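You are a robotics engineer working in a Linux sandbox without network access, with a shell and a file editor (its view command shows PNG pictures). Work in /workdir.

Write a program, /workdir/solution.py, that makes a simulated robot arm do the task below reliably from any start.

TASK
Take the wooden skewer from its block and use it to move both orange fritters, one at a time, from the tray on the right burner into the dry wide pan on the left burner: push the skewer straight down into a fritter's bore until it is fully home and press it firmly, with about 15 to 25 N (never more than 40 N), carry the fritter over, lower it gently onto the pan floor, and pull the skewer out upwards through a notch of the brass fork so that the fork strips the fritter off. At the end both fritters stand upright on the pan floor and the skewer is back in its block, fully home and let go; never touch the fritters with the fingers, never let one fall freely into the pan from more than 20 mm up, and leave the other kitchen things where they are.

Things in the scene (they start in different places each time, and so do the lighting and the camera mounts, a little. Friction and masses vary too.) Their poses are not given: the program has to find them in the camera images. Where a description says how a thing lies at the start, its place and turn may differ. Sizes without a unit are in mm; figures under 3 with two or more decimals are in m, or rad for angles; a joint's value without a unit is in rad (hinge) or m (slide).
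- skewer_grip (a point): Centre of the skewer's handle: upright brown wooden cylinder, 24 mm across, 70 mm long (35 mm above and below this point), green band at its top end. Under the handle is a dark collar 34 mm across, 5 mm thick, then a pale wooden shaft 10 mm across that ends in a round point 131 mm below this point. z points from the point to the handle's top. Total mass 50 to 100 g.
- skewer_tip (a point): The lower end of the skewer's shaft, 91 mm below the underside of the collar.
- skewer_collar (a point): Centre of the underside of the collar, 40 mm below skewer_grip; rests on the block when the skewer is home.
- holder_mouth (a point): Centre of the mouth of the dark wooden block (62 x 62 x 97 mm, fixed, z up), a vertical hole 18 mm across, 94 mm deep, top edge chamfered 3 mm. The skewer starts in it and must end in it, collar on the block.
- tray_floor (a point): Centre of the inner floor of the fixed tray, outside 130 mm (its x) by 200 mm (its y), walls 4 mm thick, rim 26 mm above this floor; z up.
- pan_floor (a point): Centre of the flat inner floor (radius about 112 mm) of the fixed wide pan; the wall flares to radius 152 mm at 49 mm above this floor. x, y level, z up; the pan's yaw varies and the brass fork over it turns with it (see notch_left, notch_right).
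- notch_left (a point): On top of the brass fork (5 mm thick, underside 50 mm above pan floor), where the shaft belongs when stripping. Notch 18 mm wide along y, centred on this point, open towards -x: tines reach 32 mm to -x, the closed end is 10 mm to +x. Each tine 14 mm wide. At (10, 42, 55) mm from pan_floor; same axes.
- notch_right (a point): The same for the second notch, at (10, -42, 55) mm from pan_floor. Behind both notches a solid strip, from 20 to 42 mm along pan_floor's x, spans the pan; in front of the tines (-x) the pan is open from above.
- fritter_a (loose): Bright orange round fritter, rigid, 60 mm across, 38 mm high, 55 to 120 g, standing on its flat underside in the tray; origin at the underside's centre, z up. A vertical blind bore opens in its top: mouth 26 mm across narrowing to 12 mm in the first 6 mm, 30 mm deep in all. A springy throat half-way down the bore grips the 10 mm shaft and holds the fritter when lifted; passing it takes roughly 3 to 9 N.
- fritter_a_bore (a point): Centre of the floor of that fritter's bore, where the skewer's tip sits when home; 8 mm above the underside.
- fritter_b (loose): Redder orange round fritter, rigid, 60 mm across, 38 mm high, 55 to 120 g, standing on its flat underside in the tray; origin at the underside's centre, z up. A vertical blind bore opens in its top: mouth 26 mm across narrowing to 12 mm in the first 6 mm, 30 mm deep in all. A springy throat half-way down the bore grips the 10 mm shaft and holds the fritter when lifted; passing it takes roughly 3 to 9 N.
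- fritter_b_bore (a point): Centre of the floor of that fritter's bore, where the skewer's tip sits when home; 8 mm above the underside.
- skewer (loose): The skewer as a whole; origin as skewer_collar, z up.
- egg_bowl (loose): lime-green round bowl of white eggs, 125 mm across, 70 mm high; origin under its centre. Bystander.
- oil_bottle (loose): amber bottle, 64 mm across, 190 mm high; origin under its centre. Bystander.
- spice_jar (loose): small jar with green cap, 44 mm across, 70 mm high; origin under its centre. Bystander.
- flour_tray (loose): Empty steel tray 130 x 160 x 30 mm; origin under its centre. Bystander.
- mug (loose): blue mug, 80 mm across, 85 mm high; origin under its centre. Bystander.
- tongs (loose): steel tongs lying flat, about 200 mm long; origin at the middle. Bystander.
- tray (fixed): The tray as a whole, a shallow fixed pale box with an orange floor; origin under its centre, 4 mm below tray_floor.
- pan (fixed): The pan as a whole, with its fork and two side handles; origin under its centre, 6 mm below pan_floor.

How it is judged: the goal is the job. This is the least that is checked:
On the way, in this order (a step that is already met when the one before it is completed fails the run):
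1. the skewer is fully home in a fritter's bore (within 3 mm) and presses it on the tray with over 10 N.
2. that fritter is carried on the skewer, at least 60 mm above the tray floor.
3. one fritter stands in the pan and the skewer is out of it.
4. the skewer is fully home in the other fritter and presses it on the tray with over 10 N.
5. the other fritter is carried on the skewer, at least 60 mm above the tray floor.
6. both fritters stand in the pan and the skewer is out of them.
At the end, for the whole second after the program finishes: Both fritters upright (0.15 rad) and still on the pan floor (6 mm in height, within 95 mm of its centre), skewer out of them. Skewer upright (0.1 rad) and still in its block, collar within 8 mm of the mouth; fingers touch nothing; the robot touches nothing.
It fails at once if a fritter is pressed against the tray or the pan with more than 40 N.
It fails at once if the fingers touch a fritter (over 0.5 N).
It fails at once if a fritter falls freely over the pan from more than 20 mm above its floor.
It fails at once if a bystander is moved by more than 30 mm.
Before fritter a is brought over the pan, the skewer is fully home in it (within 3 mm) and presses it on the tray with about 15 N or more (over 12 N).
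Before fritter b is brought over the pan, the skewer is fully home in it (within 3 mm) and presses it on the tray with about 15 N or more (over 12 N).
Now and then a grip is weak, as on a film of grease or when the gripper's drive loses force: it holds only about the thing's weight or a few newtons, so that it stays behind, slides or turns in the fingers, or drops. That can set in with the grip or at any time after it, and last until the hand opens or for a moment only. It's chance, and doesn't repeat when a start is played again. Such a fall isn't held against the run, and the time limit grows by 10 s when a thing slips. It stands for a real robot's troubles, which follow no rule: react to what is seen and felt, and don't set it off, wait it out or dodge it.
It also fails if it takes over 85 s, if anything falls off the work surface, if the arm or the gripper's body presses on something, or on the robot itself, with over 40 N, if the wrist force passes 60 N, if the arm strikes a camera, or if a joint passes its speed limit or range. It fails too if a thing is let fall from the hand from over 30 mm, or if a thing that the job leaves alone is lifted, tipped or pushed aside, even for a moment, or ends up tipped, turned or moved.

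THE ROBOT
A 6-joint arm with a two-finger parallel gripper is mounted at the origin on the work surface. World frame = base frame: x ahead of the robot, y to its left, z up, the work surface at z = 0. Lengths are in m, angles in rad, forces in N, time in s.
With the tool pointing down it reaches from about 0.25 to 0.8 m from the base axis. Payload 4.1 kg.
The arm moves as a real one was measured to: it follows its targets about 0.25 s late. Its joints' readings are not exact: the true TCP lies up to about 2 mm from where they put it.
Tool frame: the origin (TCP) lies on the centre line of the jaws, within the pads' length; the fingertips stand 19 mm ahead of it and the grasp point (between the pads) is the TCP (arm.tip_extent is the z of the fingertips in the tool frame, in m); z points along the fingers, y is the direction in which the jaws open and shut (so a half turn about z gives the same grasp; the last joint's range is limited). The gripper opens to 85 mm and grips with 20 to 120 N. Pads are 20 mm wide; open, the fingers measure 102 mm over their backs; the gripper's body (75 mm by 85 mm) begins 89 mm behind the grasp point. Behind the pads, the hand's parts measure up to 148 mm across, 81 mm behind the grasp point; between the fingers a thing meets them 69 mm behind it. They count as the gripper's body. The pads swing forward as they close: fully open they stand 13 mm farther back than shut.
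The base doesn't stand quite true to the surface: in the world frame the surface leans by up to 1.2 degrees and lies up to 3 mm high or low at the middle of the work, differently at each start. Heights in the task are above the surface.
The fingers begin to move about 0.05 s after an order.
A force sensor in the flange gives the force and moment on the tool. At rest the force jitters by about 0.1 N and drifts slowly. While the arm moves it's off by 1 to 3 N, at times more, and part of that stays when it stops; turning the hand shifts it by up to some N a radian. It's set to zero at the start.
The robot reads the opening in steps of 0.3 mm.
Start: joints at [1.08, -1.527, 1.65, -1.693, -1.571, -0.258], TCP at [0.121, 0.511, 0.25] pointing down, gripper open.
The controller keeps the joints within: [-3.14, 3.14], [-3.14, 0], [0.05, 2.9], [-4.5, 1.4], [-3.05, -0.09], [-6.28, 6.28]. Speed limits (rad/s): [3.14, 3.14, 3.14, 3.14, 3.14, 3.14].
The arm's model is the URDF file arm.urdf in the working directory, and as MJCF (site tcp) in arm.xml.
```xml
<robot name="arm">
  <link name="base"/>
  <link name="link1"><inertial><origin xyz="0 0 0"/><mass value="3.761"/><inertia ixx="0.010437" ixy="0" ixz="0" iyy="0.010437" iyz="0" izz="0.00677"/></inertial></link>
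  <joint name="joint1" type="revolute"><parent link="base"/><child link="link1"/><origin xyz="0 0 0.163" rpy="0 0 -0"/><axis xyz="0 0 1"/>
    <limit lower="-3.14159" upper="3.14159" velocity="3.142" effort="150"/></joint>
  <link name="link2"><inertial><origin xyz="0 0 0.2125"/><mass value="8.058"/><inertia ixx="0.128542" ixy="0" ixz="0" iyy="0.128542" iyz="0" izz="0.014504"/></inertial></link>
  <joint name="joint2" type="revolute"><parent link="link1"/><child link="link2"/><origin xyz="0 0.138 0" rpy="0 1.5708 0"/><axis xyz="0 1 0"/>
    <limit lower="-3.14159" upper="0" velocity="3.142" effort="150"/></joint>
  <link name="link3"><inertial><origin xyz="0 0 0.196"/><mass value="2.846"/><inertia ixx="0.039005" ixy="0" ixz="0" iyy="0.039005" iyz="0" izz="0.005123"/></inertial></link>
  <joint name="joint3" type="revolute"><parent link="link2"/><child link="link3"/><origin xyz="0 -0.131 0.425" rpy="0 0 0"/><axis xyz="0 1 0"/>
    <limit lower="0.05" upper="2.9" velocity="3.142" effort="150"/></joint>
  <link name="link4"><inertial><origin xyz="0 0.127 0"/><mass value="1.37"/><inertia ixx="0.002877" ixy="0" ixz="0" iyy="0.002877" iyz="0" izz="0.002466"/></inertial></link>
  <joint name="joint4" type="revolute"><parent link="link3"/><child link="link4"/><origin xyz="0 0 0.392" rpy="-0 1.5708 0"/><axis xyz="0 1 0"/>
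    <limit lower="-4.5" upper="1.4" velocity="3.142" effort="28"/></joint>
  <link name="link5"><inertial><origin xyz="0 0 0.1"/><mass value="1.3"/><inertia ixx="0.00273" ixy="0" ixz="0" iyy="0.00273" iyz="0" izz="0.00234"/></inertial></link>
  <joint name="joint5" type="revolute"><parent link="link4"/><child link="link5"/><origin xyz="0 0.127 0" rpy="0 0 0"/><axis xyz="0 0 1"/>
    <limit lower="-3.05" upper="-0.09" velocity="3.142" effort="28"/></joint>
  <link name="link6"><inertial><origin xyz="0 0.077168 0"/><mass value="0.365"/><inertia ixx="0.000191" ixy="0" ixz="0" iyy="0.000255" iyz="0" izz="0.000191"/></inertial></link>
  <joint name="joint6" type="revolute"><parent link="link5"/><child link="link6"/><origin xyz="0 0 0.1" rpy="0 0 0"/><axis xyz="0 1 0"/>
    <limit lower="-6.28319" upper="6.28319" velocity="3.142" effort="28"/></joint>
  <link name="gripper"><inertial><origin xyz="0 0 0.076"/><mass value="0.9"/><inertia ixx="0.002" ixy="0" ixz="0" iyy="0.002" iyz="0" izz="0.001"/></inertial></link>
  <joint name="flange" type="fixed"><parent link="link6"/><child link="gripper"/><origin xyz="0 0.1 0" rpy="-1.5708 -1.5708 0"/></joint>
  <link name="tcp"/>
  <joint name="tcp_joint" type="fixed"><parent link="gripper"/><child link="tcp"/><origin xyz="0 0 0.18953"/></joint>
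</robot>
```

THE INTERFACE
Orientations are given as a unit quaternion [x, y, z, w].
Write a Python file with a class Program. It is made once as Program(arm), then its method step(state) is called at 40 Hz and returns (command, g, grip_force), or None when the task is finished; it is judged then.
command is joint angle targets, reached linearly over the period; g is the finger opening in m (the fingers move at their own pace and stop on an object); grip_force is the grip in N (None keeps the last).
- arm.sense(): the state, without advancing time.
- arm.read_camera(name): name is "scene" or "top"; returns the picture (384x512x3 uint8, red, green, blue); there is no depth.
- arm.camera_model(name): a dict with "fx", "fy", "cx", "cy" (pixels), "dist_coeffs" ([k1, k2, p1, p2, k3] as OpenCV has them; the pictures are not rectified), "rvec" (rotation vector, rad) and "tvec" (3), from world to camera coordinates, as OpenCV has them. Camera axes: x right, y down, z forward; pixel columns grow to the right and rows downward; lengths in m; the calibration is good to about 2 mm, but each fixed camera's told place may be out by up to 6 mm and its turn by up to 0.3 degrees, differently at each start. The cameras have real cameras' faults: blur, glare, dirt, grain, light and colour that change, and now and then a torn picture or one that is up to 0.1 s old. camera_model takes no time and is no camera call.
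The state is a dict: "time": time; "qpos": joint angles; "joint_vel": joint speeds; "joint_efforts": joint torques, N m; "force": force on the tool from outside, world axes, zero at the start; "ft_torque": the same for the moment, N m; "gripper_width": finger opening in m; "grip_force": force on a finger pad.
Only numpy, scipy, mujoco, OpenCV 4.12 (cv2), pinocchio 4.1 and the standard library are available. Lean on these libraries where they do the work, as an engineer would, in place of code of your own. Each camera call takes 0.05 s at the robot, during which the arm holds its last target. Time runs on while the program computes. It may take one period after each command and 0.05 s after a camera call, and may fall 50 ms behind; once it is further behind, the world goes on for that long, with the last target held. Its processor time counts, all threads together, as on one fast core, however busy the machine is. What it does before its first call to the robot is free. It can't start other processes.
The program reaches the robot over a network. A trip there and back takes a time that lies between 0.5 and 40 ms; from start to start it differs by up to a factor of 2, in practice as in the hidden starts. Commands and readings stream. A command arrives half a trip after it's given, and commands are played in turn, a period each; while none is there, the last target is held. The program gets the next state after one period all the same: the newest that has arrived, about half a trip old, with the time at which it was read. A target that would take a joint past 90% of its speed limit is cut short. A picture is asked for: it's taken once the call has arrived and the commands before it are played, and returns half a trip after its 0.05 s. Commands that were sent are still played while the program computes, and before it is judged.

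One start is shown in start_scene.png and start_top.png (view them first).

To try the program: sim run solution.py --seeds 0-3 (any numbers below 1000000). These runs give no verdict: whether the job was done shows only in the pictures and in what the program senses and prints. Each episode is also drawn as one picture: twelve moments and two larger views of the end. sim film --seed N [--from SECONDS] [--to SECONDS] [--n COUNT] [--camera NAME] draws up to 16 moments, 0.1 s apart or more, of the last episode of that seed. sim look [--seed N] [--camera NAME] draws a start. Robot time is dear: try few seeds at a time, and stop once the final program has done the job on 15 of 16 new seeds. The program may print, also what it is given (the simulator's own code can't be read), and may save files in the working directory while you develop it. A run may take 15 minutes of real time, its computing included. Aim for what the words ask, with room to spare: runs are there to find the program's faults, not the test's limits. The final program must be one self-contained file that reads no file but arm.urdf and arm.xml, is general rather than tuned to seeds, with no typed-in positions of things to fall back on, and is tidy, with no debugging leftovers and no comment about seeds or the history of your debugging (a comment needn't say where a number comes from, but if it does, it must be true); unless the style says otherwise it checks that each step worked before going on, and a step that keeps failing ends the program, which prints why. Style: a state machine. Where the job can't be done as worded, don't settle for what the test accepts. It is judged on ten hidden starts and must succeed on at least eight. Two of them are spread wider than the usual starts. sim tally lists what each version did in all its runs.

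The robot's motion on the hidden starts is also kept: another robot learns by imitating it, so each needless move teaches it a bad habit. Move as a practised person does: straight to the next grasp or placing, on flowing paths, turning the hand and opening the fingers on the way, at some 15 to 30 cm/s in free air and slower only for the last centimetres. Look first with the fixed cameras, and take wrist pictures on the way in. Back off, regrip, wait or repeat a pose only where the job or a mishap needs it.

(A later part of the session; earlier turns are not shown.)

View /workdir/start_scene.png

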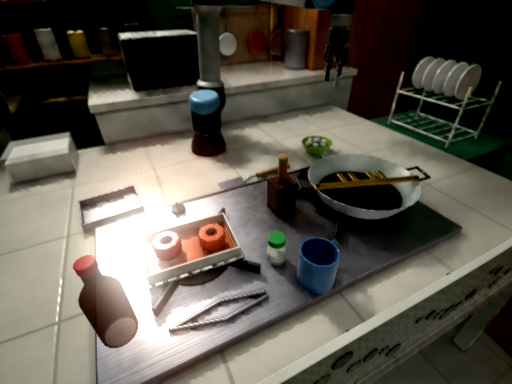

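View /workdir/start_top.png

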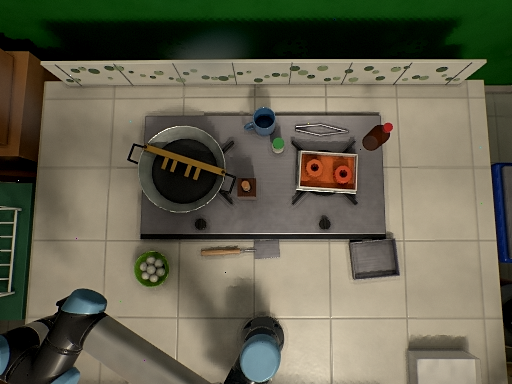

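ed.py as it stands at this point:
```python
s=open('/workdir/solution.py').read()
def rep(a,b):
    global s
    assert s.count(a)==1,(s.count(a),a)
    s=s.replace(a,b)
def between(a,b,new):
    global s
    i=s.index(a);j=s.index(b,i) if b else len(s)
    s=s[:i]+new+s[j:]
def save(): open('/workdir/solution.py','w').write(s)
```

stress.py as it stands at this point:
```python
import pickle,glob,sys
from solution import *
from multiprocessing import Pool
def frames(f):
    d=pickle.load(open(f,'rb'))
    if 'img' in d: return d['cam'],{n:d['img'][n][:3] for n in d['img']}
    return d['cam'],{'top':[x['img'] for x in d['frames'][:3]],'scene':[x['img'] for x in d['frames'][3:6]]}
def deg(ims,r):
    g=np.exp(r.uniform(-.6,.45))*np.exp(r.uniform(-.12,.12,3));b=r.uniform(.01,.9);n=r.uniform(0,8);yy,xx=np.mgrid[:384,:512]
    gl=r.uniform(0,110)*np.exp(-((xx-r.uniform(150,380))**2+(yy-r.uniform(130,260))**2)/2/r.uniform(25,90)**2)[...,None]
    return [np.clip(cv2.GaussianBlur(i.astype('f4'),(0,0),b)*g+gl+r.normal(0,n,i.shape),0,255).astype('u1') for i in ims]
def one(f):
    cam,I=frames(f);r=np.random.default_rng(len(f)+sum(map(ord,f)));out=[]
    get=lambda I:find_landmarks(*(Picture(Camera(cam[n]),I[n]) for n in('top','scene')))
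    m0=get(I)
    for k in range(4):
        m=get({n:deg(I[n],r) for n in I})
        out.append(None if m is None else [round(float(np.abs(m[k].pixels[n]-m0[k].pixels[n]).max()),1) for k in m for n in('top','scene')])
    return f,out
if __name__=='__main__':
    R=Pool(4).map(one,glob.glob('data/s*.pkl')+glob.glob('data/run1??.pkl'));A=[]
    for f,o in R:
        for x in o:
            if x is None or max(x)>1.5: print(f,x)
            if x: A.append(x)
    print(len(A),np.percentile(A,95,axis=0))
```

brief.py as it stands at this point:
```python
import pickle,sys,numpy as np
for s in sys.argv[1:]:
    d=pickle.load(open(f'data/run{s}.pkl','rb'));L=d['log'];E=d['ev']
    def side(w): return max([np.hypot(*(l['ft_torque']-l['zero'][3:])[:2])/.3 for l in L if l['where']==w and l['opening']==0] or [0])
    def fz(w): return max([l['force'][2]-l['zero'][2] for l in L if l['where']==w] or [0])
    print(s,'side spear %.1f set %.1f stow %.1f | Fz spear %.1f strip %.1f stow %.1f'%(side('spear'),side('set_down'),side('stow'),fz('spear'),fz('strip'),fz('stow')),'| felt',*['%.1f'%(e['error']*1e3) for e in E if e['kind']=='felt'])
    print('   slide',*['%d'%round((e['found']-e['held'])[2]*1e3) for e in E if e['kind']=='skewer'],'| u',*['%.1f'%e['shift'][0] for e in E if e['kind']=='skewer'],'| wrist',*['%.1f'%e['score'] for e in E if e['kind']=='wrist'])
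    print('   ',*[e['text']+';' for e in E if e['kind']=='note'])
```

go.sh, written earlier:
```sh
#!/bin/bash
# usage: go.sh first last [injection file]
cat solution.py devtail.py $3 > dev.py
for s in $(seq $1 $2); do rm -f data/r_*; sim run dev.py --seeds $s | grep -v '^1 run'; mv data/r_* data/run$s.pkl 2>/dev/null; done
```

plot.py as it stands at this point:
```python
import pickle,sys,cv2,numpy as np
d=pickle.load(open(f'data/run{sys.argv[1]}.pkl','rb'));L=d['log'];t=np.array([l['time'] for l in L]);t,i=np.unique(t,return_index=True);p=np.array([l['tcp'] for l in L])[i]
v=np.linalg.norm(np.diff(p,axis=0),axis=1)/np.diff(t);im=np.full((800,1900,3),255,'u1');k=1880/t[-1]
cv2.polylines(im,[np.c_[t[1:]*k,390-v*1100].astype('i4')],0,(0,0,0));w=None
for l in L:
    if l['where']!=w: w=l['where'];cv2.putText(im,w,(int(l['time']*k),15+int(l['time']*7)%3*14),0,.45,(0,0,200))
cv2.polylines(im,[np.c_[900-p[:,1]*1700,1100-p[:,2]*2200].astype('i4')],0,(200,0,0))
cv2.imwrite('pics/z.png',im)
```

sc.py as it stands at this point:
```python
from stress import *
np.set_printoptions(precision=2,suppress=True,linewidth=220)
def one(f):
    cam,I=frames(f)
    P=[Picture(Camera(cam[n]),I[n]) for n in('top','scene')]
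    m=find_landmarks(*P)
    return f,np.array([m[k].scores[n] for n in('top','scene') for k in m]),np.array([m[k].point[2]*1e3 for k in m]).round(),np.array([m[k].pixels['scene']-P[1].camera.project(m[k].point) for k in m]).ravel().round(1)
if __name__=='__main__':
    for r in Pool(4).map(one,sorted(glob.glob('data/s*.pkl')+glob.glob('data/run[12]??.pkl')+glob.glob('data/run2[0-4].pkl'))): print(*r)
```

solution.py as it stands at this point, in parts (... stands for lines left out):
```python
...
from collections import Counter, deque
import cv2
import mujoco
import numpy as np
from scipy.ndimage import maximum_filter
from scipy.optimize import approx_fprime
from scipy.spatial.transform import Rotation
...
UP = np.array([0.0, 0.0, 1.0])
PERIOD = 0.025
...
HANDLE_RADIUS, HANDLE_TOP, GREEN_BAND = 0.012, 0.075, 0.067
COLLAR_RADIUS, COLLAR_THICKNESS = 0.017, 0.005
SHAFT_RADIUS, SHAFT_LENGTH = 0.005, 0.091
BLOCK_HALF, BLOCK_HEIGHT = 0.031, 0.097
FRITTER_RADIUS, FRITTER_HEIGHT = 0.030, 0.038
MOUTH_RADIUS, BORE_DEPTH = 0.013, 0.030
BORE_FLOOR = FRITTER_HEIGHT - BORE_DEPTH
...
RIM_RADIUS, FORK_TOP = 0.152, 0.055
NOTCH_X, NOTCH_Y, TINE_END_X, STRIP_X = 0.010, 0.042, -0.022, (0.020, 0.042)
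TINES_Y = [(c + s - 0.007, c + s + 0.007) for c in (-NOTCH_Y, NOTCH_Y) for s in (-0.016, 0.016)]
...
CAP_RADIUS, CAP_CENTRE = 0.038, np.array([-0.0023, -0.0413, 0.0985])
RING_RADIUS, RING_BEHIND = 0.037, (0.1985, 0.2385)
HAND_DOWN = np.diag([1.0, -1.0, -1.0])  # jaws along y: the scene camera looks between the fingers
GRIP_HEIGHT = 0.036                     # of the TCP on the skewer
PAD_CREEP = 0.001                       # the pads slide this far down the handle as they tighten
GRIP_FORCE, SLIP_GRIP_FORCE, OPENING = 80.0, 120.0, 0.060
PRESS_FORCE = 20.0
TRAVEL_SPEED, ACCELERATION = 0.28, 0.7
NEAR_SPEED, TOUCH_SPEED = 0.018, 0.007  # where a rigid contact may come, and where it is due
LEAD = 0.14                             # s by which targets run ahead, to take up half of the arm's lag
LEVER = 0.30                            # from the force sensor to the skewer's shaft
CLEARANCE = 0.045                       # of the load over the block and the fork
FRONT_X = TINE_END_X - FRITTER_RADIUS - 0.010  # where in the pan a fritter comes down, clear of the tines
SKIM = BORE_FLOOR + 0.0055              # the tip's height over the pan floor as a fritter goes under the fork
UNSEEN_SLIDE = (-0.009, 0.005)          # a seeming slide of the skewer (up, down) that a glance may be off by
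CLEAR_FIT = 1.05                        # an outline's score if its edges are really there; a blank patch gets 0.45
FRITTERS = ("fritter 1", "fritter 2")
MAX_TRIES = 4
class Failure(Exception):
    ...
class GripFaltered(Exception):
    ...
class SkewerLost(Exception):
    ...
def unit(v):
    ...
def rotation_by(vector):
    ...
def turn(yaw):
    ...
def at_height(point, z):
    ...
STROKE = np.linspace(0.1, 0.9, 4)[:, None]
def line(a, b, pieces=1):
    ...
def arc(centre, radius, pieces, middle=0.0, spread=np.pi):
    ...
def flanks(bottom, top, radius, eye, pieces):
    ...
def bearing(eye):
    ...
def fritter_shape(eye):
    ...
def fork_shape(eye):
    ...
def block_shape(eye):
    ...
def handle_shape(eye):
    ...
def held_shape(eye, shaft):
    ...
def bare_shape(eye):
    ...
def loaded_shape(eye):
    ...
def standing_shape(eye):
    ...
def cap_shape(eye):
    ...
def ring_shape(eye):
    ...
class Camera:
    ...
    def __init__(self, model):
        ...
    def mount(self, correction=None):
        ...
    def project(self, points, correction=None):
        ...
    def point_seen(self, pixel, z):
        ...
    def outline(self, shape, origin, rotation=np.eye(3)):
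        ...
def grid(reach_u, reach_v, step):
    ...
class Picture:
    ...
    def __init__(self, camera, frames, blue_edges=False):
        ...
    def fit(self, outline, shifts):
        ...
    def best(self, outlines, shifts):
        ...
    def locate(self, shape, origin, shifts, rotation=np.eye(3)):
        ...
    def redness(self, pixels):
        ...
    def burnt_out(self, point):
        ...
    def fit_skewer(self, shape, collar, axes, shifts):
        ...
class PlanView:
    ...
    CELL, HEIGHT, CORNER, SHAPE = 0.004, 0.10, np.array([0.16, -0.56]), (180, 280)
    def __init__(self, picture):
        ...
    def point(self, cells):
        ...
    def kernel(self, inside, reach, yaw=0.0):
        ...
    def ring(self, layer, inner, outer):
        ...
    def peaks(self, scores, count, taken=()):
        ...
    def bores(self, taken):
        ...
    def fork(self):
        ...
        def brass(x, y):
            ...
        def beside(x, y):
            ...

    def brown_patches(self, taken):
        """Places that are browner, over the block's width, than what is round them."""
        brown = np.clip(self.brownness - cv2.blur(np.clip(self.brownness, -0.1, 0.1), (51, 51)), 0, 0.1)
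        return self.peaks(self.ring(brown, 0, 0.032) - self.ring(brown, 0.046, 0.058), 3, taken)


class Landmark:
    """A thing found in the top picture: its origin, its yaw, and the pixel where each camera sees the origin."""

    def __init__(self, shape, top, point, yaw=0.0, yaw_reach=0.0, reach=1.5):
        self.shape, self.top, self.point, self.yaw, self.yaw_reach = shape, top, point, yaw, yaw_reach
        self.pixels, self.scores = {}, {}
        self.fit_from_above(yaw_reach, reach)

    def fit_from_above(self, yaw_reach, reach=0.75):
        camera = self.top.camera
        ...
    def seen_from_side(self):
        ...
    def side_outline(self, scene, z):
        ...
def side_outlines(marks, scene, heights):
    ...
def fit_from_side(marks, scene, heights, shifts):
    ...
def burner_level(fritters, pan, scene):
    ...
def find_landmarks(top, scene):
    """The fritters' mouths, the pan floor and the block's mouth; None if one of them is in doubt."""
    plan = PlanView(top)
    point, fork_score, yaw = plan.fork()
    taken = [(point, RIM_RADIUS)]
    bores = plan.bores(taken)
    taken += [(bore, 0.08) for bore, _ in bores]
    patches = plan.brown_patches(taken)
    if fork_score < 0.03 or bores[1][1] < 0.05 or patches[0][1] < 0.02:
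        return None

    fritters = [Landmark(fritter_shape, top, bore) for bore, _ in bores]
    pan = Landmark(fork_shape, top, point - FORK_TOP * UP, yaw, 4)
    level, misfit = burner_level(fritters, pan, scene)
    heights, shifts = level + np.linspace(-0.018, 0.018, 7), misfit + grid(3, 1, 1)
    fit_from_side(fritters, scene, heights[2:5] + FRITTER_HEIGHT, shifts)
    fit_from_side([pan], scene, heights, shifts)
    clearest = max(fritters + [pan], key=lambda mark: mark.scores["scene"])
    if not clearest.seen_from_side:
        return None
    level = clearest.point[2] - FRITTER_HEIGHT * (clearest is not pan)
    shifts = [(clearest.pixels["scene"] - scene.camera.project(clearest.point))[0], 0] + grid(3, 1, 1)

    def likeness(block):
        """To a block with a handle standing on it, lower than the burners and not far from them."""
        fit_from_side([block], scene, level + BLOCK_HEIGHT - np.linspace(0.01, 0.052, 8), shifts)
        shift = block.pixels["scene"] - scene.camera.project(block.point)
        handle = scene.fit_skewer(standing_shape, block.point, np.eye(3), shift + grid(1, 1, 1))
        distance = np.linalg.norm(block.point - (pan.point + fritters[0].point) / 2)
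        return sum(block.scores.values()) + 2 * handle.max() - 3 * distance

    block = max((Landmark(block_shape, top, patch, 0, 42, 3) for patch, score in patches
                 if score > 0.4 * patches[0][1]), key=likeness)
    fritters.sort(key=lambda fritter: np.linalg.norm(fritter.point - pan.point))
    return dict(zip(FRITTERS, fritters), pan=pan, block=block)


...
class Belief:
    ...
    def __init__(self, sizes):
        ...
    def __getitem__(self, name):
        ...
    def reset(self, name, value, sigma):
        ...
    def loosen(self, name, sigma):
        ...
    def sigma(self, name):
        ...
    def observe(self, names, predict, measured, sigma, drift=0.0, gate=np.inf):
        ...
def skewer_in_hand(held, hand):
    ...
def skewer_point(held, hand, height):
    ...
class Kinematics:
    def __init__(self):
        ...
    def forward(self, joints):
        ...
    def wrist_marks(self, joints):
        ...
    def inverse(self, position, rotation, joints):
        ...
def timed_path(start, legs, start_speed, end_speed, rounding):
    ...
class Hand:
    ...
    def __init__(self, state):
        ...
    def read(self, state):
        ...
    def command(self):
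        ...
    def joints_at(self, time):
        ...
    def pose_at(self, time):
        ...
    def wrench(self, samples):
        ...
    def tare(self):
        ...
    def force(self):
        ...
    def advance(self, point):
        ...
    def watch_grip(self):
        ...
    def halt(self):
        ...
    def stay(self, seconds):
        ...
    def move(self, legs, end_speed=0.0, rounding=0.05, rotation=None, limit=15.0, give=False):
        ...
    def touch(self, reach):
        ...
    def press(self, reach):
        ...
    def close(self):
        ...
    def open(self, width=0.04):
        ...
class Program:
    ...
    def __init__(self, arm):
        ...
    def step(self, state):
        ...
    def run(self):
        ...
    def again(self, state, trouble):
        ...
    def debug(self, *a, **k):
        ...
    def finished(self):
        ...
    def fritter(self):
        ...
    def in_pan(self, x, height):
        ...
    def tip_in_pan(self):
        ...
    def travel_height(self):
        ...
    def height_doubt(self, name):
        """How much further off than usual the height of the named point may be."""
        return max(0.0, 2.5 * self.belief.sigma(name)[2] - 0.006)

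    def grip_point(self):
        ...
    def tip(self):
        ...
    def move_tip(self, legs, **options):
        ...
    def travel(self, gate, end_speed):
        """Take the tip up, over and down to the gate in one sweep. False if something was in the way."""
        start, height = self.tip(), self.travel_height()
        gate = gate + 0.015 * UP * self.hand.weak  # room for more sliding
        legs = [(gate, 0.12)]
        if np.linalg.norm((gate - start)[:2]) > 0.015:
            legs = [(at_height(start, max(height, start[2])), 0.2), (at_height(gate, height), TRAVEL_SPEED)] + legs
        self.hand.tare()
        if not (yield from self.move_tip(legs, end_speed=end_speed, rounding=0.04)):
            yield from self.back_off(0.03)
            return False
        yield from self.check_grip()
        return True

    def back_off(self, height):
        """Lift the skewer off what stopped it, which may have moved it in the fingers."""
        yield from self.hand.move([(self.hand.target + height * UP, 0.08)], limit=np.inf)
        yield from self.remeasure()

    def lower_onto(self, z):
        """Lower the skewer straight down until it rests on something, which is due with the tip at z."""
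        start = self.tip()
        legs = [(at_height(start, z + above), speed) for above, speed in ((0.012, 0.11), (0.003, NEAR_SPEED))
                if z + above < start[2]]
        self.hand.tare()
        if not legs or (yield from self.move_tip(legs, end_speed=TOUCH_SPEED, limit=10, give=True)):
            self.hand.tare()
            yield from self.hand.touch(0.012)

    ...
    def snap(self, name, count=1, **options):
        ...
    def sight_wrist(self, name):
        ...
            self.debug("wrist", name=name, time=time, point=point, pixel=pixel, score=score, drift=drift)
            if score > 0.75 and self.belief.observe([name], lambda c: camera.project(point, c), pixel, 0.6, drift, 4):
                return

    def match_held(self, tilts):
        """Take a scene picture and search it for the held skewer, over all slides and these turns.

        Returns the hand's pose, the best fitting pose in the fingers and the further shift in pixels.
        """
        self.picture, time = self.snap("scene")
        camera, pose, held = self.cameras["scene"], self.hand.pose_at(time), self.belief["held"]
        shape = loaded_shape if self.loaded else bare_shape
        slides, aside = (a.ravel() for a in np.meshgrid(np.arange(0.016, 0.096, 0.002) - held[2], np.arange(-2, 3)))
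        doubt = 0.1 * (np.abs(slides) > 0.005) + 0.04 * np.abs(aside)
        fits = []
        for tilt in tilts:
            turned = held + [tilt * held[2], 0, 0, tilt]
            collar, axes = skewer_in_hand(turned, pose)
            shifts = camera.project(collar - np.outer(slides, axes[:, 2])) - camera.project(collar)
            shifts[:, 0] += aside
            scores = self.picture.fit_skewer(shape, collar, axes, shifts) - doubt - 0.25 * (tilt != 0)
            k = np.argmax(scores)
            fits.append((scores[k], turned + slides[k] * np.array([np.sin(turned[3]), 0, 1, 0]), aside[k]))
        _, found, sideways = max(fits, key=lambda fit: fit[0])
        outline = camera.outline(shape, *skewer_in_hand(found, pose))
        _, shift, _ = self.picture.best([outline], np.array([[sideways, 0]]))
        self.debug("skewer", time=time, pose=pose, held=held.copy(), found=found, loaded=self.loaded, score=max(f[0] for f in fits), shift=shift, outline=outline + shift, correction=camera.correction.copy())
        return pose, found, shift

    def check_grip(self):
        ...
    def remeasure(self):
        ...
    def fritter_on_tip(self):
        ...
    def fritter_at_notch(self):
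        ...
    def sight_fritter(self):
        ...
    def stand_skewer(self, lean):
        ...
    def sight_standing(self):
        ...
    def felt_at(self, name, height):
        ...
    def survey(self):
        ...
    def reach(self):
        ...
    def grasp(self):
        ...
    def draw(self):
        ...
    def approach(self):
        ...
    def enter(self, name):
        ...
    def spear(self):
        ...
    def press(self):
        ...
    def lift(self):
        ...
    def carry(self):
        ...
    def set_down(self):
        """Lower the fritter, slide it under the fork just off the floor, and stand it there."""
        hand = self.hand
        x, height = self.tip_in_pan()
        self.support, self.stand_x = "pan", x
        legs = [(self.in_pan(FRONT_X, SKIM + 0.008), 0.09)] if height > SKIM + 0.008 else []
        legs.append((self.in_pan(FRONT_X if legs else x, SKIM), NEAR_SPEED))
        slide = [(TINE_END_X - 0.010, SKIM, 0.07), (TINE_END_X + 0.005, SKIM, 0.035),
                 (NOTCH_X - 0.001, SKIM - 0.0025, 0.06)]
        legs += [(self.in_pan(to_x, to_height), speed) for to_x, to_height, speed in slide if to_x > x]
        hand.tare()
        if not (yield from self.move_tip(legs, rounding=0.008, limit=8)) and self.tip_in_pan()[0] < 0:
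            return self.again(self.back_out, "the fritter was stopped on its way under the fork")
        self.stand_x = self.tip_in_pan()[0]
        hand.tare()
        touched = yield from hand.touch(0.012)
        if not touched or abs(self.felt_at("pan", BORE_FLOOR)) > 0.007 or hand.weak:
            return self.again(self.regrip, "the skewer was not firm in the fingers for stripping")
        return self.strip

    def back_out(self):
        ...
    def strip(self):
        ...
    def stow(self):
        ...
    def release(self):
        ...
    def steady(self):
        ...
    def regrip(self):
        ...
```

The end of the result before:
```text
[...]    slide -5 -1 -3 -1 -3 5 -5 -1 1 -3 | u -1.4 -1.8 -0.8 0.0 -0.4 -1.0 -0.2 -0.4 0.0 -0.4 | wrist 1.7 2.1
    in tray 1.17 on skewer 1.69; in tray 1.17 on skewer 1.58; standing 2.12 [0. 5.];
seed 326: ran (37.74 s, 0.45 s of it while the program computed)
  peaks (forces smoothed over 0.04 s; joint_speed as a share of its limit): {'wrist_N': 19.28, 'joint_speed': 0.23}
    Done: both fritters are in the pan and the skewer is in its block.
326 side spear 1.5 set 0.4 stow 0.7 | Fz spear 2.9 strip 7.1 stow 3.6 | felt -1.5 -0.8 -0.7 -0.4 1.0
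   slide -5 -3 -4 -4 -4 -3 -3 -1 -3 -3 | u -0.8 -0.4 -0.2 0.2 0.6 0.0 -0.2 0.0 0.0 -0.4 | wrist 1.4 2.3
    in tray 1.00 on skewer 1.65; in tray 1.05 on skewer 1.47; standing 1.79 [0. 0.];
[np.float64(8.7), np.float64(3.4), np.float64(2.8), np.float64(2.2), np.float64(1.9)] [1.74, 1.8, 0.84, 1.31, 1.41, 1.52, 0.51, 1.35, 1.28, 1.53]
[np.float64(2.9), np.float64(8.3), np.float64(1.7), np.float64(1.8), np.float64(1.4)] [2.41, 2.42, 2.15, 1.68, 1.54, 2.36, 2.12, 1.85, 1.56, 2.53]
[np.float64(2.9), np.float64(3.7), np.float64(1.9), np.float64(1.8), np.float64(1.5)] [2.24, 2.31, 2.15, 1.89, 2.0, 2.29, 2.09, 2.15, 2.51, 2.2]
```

```bash
cd /workdir && python - <<'E'
from ed import *
rep("2.5 * self.belief.sigma(name)[2] - 0.006","3.5 * self.belief.sigma(name)[2] - 0.012")
rep('''    def lower_onto(self, z):
        """Lower the skewer straight down until it rests on something, which is due with the tip at z."""
        start = self.tip()
''','''    def lower_onto(self, z, doubt=0.0):
        """Lower the skewer straight down until it rests on something, which is due with the tip at z."""
        start, z = self.tip(), z + doubt
''')
rep('''            self.hand.tare()
            yield from self.hand.touch(0.012)

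    # ---- looking''','''            self.hand.tare()
            yield from self.hand.touch(0.012 + 2 * doubt)

    # ---- looking''')
rep('''        self.support, self.stand_x = "pan", x
        legs = [''','''        self.support, self.stand_x = "pan", x
        if self.height_doubt("pan") > 0.005:  # too much for the room under the fork: feel for the floor first
            yield from self.lower_onto(self.belief["pan"][2] + BORE_FLOOR, self.height_doubt("pan"))
            self.felt_at("pan", BORE_FLOOR)
            yield from self.move_tip([(self.in_pan(x, SKIM), 0.04)], limit=np.inf)
            height = SKIM
        legs = [''')
rep('''        _, found, sideways = max(fits, key=lambda fit: fit[0])
''','''        _, found, sideways = max(fits + [(CLEAR_FIT, held.copy(), 0)], key=lambda fit: fit[0])
''')
rep('''        Returns the hand's pose, the best fitting pose in the fingers and the further shift in pixels.
''','''        Returns the hand's pose, the best fitting pose in the fingers (the believed one if none fits clearly)
        and the further shift in pixels.
''')
save()
E
python - <<'E'
import pickle,glob,numpy as np,cv2
from solution import *
d=pickle.load(open('data/run203.pkl','rb'));T=[]
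for f in sorted(glob.glob('looks/top_*.png')):
    im=cv2.imread(f);top=Picture(Camera(d['cam']['top']),[im[...,::-1]]);plan=PlanView(top)
    p,fs,yaw=plan.fork();taken=[(p,RIM_RADIUS)];b=plan.bores(taken);taken+=[(x,.08) for x,_ in b];pa=plan.brown_patches(taken)
    ok=[.38<x[0]<.65 and abs(x[1])<.1 for x,_ in pa]
    if not ok[0] or b[1][1]<.5 or not .07<np.linalg.norm(b[0][0]-b[1][0])<.12 or not(.5<p[0]<.68 and .15<p[1]<.3):
        print(f,ok,[round(float(s),3) for _,s in pa],[round(float(s),3) for _,s in b])
        k=cv2.resize(im[90:270,110:410],None,fx=3,fy=3,interpolation=cv2.INTER_CUBIC)
        for x,c in [(x,(255,0,0)) for x,_ in pa]+[(x,(0,255,0)) for x,_ in b]+[(p,(0,0,255))]: cv2.circle(k,tuple(map(int,(top.camera.project(x)-[110,90])*3)),4,c,1)
        T.append(k)
T+=[T[0]*0]*(len(T)%2)
cv2.imwrite('pics/z.png',np.vstack([np.hstack(T[i:i+2]) for i in range(0,len(T),2)]))
E
```

View /workdir/pics/z.png

```text
looks/top_320.png [np.False_, np.False_, np.False_] [0.068, 0.03, 0.029] [0.661, 0.617]
looks/top_368.png [np.True_, np.False_, np.False_] [0.098, 0.08, 0.054] [0.729, 0.185]
looks/top_386.png [np.True_, np.False_, np.False_] [0.1, 0.068, 0.04] [0.297, 0.225]
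looks/top_388.png [np.False_, np.True_, np.False_] [0.076, 0.067, 0.066] [1.331, 1.144]
looks/top_402.png [np.False_, np.False_, np.True_] [0.077, 0.063, 0.049] [1.167, 0.978]
```

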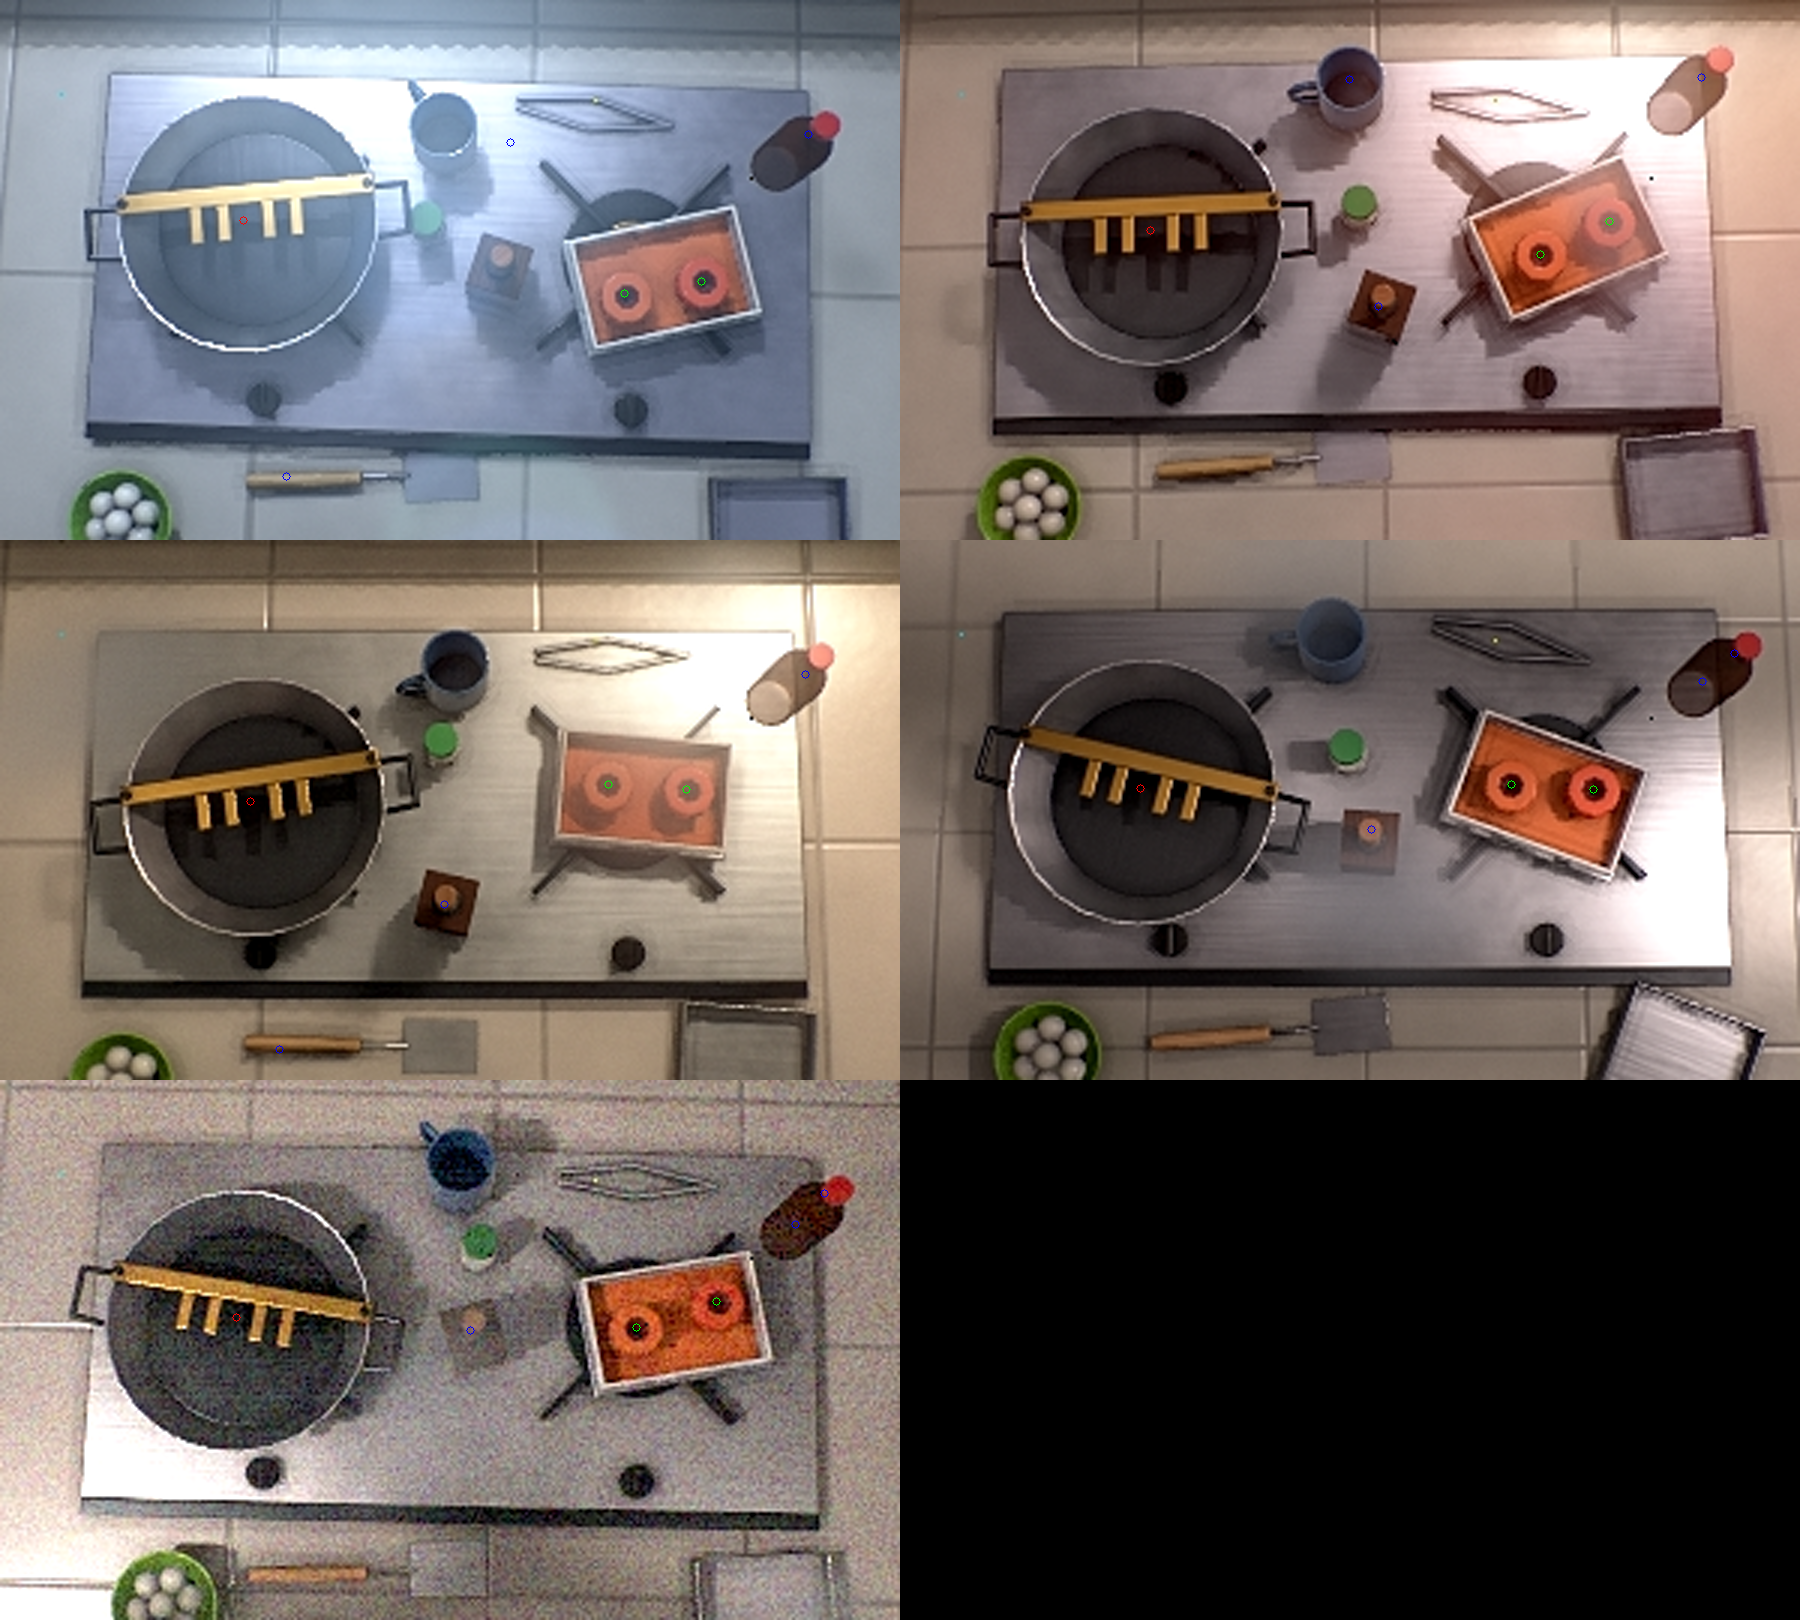

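```bash
cd /workdir && python - <<'E'
import pickle,glob,numpy as np,cv2
from solution import *
d=pickle.load(open('data/run203.pkl','rb'));P=[]
for f in sorted(glob.glob('looks/top_*.png')):
    im=cv2.imread(f);top=Picture(Camera(d['cam']['top']),[im[...,::-1]]);plan=PlanView(top)
    p,fs,yaw=plan.fork();taken=[(p,RIM_RADIUS)];b=plan.bores(taken);taken+=[(x,.08) for x,_ in b];P.append((f,plan,taken))
def med(self,k):
    q=np.clip(self.brownness*400+128,0,255).astype(np.uint8)
    return (cv2.medianBlur(q,k).astype(np.float32)-128)/400
for k in (31,41,51):
  for cap in (0.1,0.06):
    out=[];S=[]
    for f,self,taken in P:
        brown=np.clip(self.brownness-med(self,k),0,cap)*0.1/cap
        pa=self.peaks(self.ring(brown,0,0.032)-self.ring(brown,0.046,0.058),5,taken)
        ok=[bool(.38<x[0]<.65 and abs(x[1])<.1) for x,_ in pa]
        i=ok.index(True) if any(ok) else -1
        S.append(pa[i][1]/pa[0][1])
        if i: out.append((f[-7:-4],i,round(float(S[-1]),2)))
    print(k,cap,out)
E
```

```text
31 0.1 [('320', 1, 0.6), ('358', 2, 0.95), ('388', 1, 0.95), ('402', 2, 0.64)]
31 0.06 [('320', 1, 0.84), ('358', 1, 0.98), ('402', 2, 0.81)]
41 0.1 [('320', 1, 0.78), ('358', 2, 0.94), ('388', 1, 0.95), ('402', 2, 0.67)]
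41 0.06 [('320', 1, 1.0), ('358', 1, 0.97), ('402', 2, 0.83)]
51 0.1 [('320', 1, 0.68), ('358', 2, 0.93), ('388', 1, 0.95), ('402', 2, 0.67)]
51 0.06 [('303', 1, 0.98), ('320', 1, 0.89), ('358', 2, 0.93), ('402', 2, 0.83)]
```

```bash
cd /workdir && python - <<'E'
from ed import *
between("        brown = np.clip(self.brownness - cv2.blur","\n\n\nclass Landmark","""        usual = cv2.medianBlur(np.clip(400 * self.brownness + 128, 0, 255).astype(np.uint8), 41)
        brown = np.clip(self.brownness - (usual.astype(np.float32) - 128) / 400, 0, 0.06)
        return self.peaks(self.ring(brown, 0, 0.032) - self.ring(brown, 0.046, 0.058), 4, taken)""")
rep("patches[0][1] < 0.02:","patches[0][1] < 0.015:")
rep("if score > 0.4 * patches[0][1])","if score > 0.5 * patches[0][1])")
save()
E
python sc.py > sc2.txt; awk '{print $1}' sc2.txt | wc -l; python - <<'E'
from stress import *
import importlib.util
sp=importlib.util.spec_from_file_location('v1','final_v1.py');v1=importlib.util.module_from_spec(sp);sp.loader.exec_module(v1)
w=[]
for f in sorted(glob.glob('data/s*.pkl')+glob.glob('data/run[123]??.pkl')):
    cam,I=frames(f)
    a=find_landmarks(*(Picture(Camera(cam[n]),I[n]) for n in('top','scene')));b=v1.find_landmarks(*(v1.Picture(v1.Camera(cam[n]),I[n]) for n in('top','scene')))
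    w.append((round(float(max(np.abs(a[k].pixels[n]-b[k].pixels[n]).max() for k in a for n in('top','scene'))),2),f))
print(sorted(w)[-4:])
E
python stress.py; for s in 320 402 373 317; do ./go.sh $s $s; python brief.py $s; done
```

```text
38
[(0.11, 'data/s18.pkl'), (0.13, 'data/s14.pkl'), (0.13, 'data/s3.pkl'), (0.16, 'data/run106.pkl')]
data/s7.pkl [0.0, 0.0, 0.1, 0.2, 0.0, 2.1, 0.0, 0.0]
data/s9.pkl [0.0, 0.1, 0.0, 0.0, 0.2, 6.4, 0.2, 0.3]
data/s11.pkl None
data/run105.pkl None
126 [0.2 0.3 0.2 0.4 0.2 0.4 0.2 0.4]
seed 320: ran (13.15 s, 0.43 s of it while the program computed)
  peaks (forces smoothed over 0.04 s; joint_speed as a share of its limit): {'wrist_N': 1.09, 'joint_speed': 0.2}
    At 5.5 s the fingers did not get a firm hold of the handle.
    At 8.2 s the fingers did not get a firm hold of the handle.
    At 10.0 s the fingers did not get a firm hold of the handle.
    Stopped: the fingers did not get a firm hold of the handle, 4 times over.
320 side spear 0.0 set 0.0 stow 0.0 | Fz spear 0.0 strip 0.0 stow 0.0 | felt
   slide | u | wrist 1.1 2.5
    standing 1.79 [ 7.  -4.5]; standing 1.75 [ 7.  -4.5]; standing 1.86 [ 7.  -4.5]; standing 1.84 [ 3. -5.]; standing 1.80 [-3. -7.]; standing 1.77 [ 3.5 -3.5];
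seed 402: ran (38.28 s, 0.64 s of it while the program computed)
  peaks (forces smoothed over 0.04 s; joint_speed as a share of its limit): {'wrist_N': 18.62, 'joint_speed': 0.22}
    Done: both fritters are in the pan and the skewer is in its block.
402 side spear 3.3 set 0.8 stow 0.4 | Fz spear 5.3 strip 6.6 stow 2.0 | felt -0.5 -2.2 1.1 0.8 1.0
   slide -5 -3 -4 0 -3 -3 -3 1 -4 -4 | u -1.4 -1.0 -0.6 0.4 -0.2 0.0 0.0 0.0 -0.2 -0.6 | wrist 1.1 2.5
    in tray 1.24 on skewer 1.88; in tray 1.06 on skewer 1.56; standing 2.54 [0. 0.];
seed 373: ran (36.94 s, 0.45 s of it while the program computed)
  peaks (forces smoothed over 0.04 s; joint_speed as a share of its limit): {'wrist_N': 18.94, 'joint_speed': 0.25}
    Done: both fritters are in the pan and the skewer is in its block.
373 side spear 1.5 set 0.4 stow 0.4 | Fz spear 4.4 strip 5.9 stow 1.7 | felt 3.8 -2.5 1.2 0.0 1.0
   slide -5 -3 -7 -3 -4 2 -4 -2 4 -2 | u -0.6 -0.2 0.2 0.6 0.4 0.2 0.2 -0.2 -0.6 0.6 | wrist 1.4 2.0
    in tray 0.97 on skewer 1.32; in tray 0.78 on skewer 0.92; standing 1.90 [-0.5  0. ];
seed 317: ran (39.68 s, 0.47 s of it while the program computed)
  peaks (forces smoothed over 0.04 s; joint_speed as a share of its limit): {'wrist_N': 19.1, 'joint_speed': 0.23}
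    Done: both fritters are in the pan and the skewer is in its block.
317 side spear 3.4 set 1.3 stow 1.2 | Fz spear 4.3 strip 6.7 stow 4.7 | felt -0.9 -5.0 -1.0 1.3 0.7 0.9
   slide -5 -3 -3 -1 -1 3 -5 -3 1 -1 | u -1.4 -1.8 -0.8 -0.2 0.4 -0.6 -0.2 -0.6 0.0 -0.4 | wrist 1.6 2.2
    in tray 1.00 on skewer 1.28; in tray 1.19 on skewer 1.56; standing 2.11 [0.5 0.5];
```

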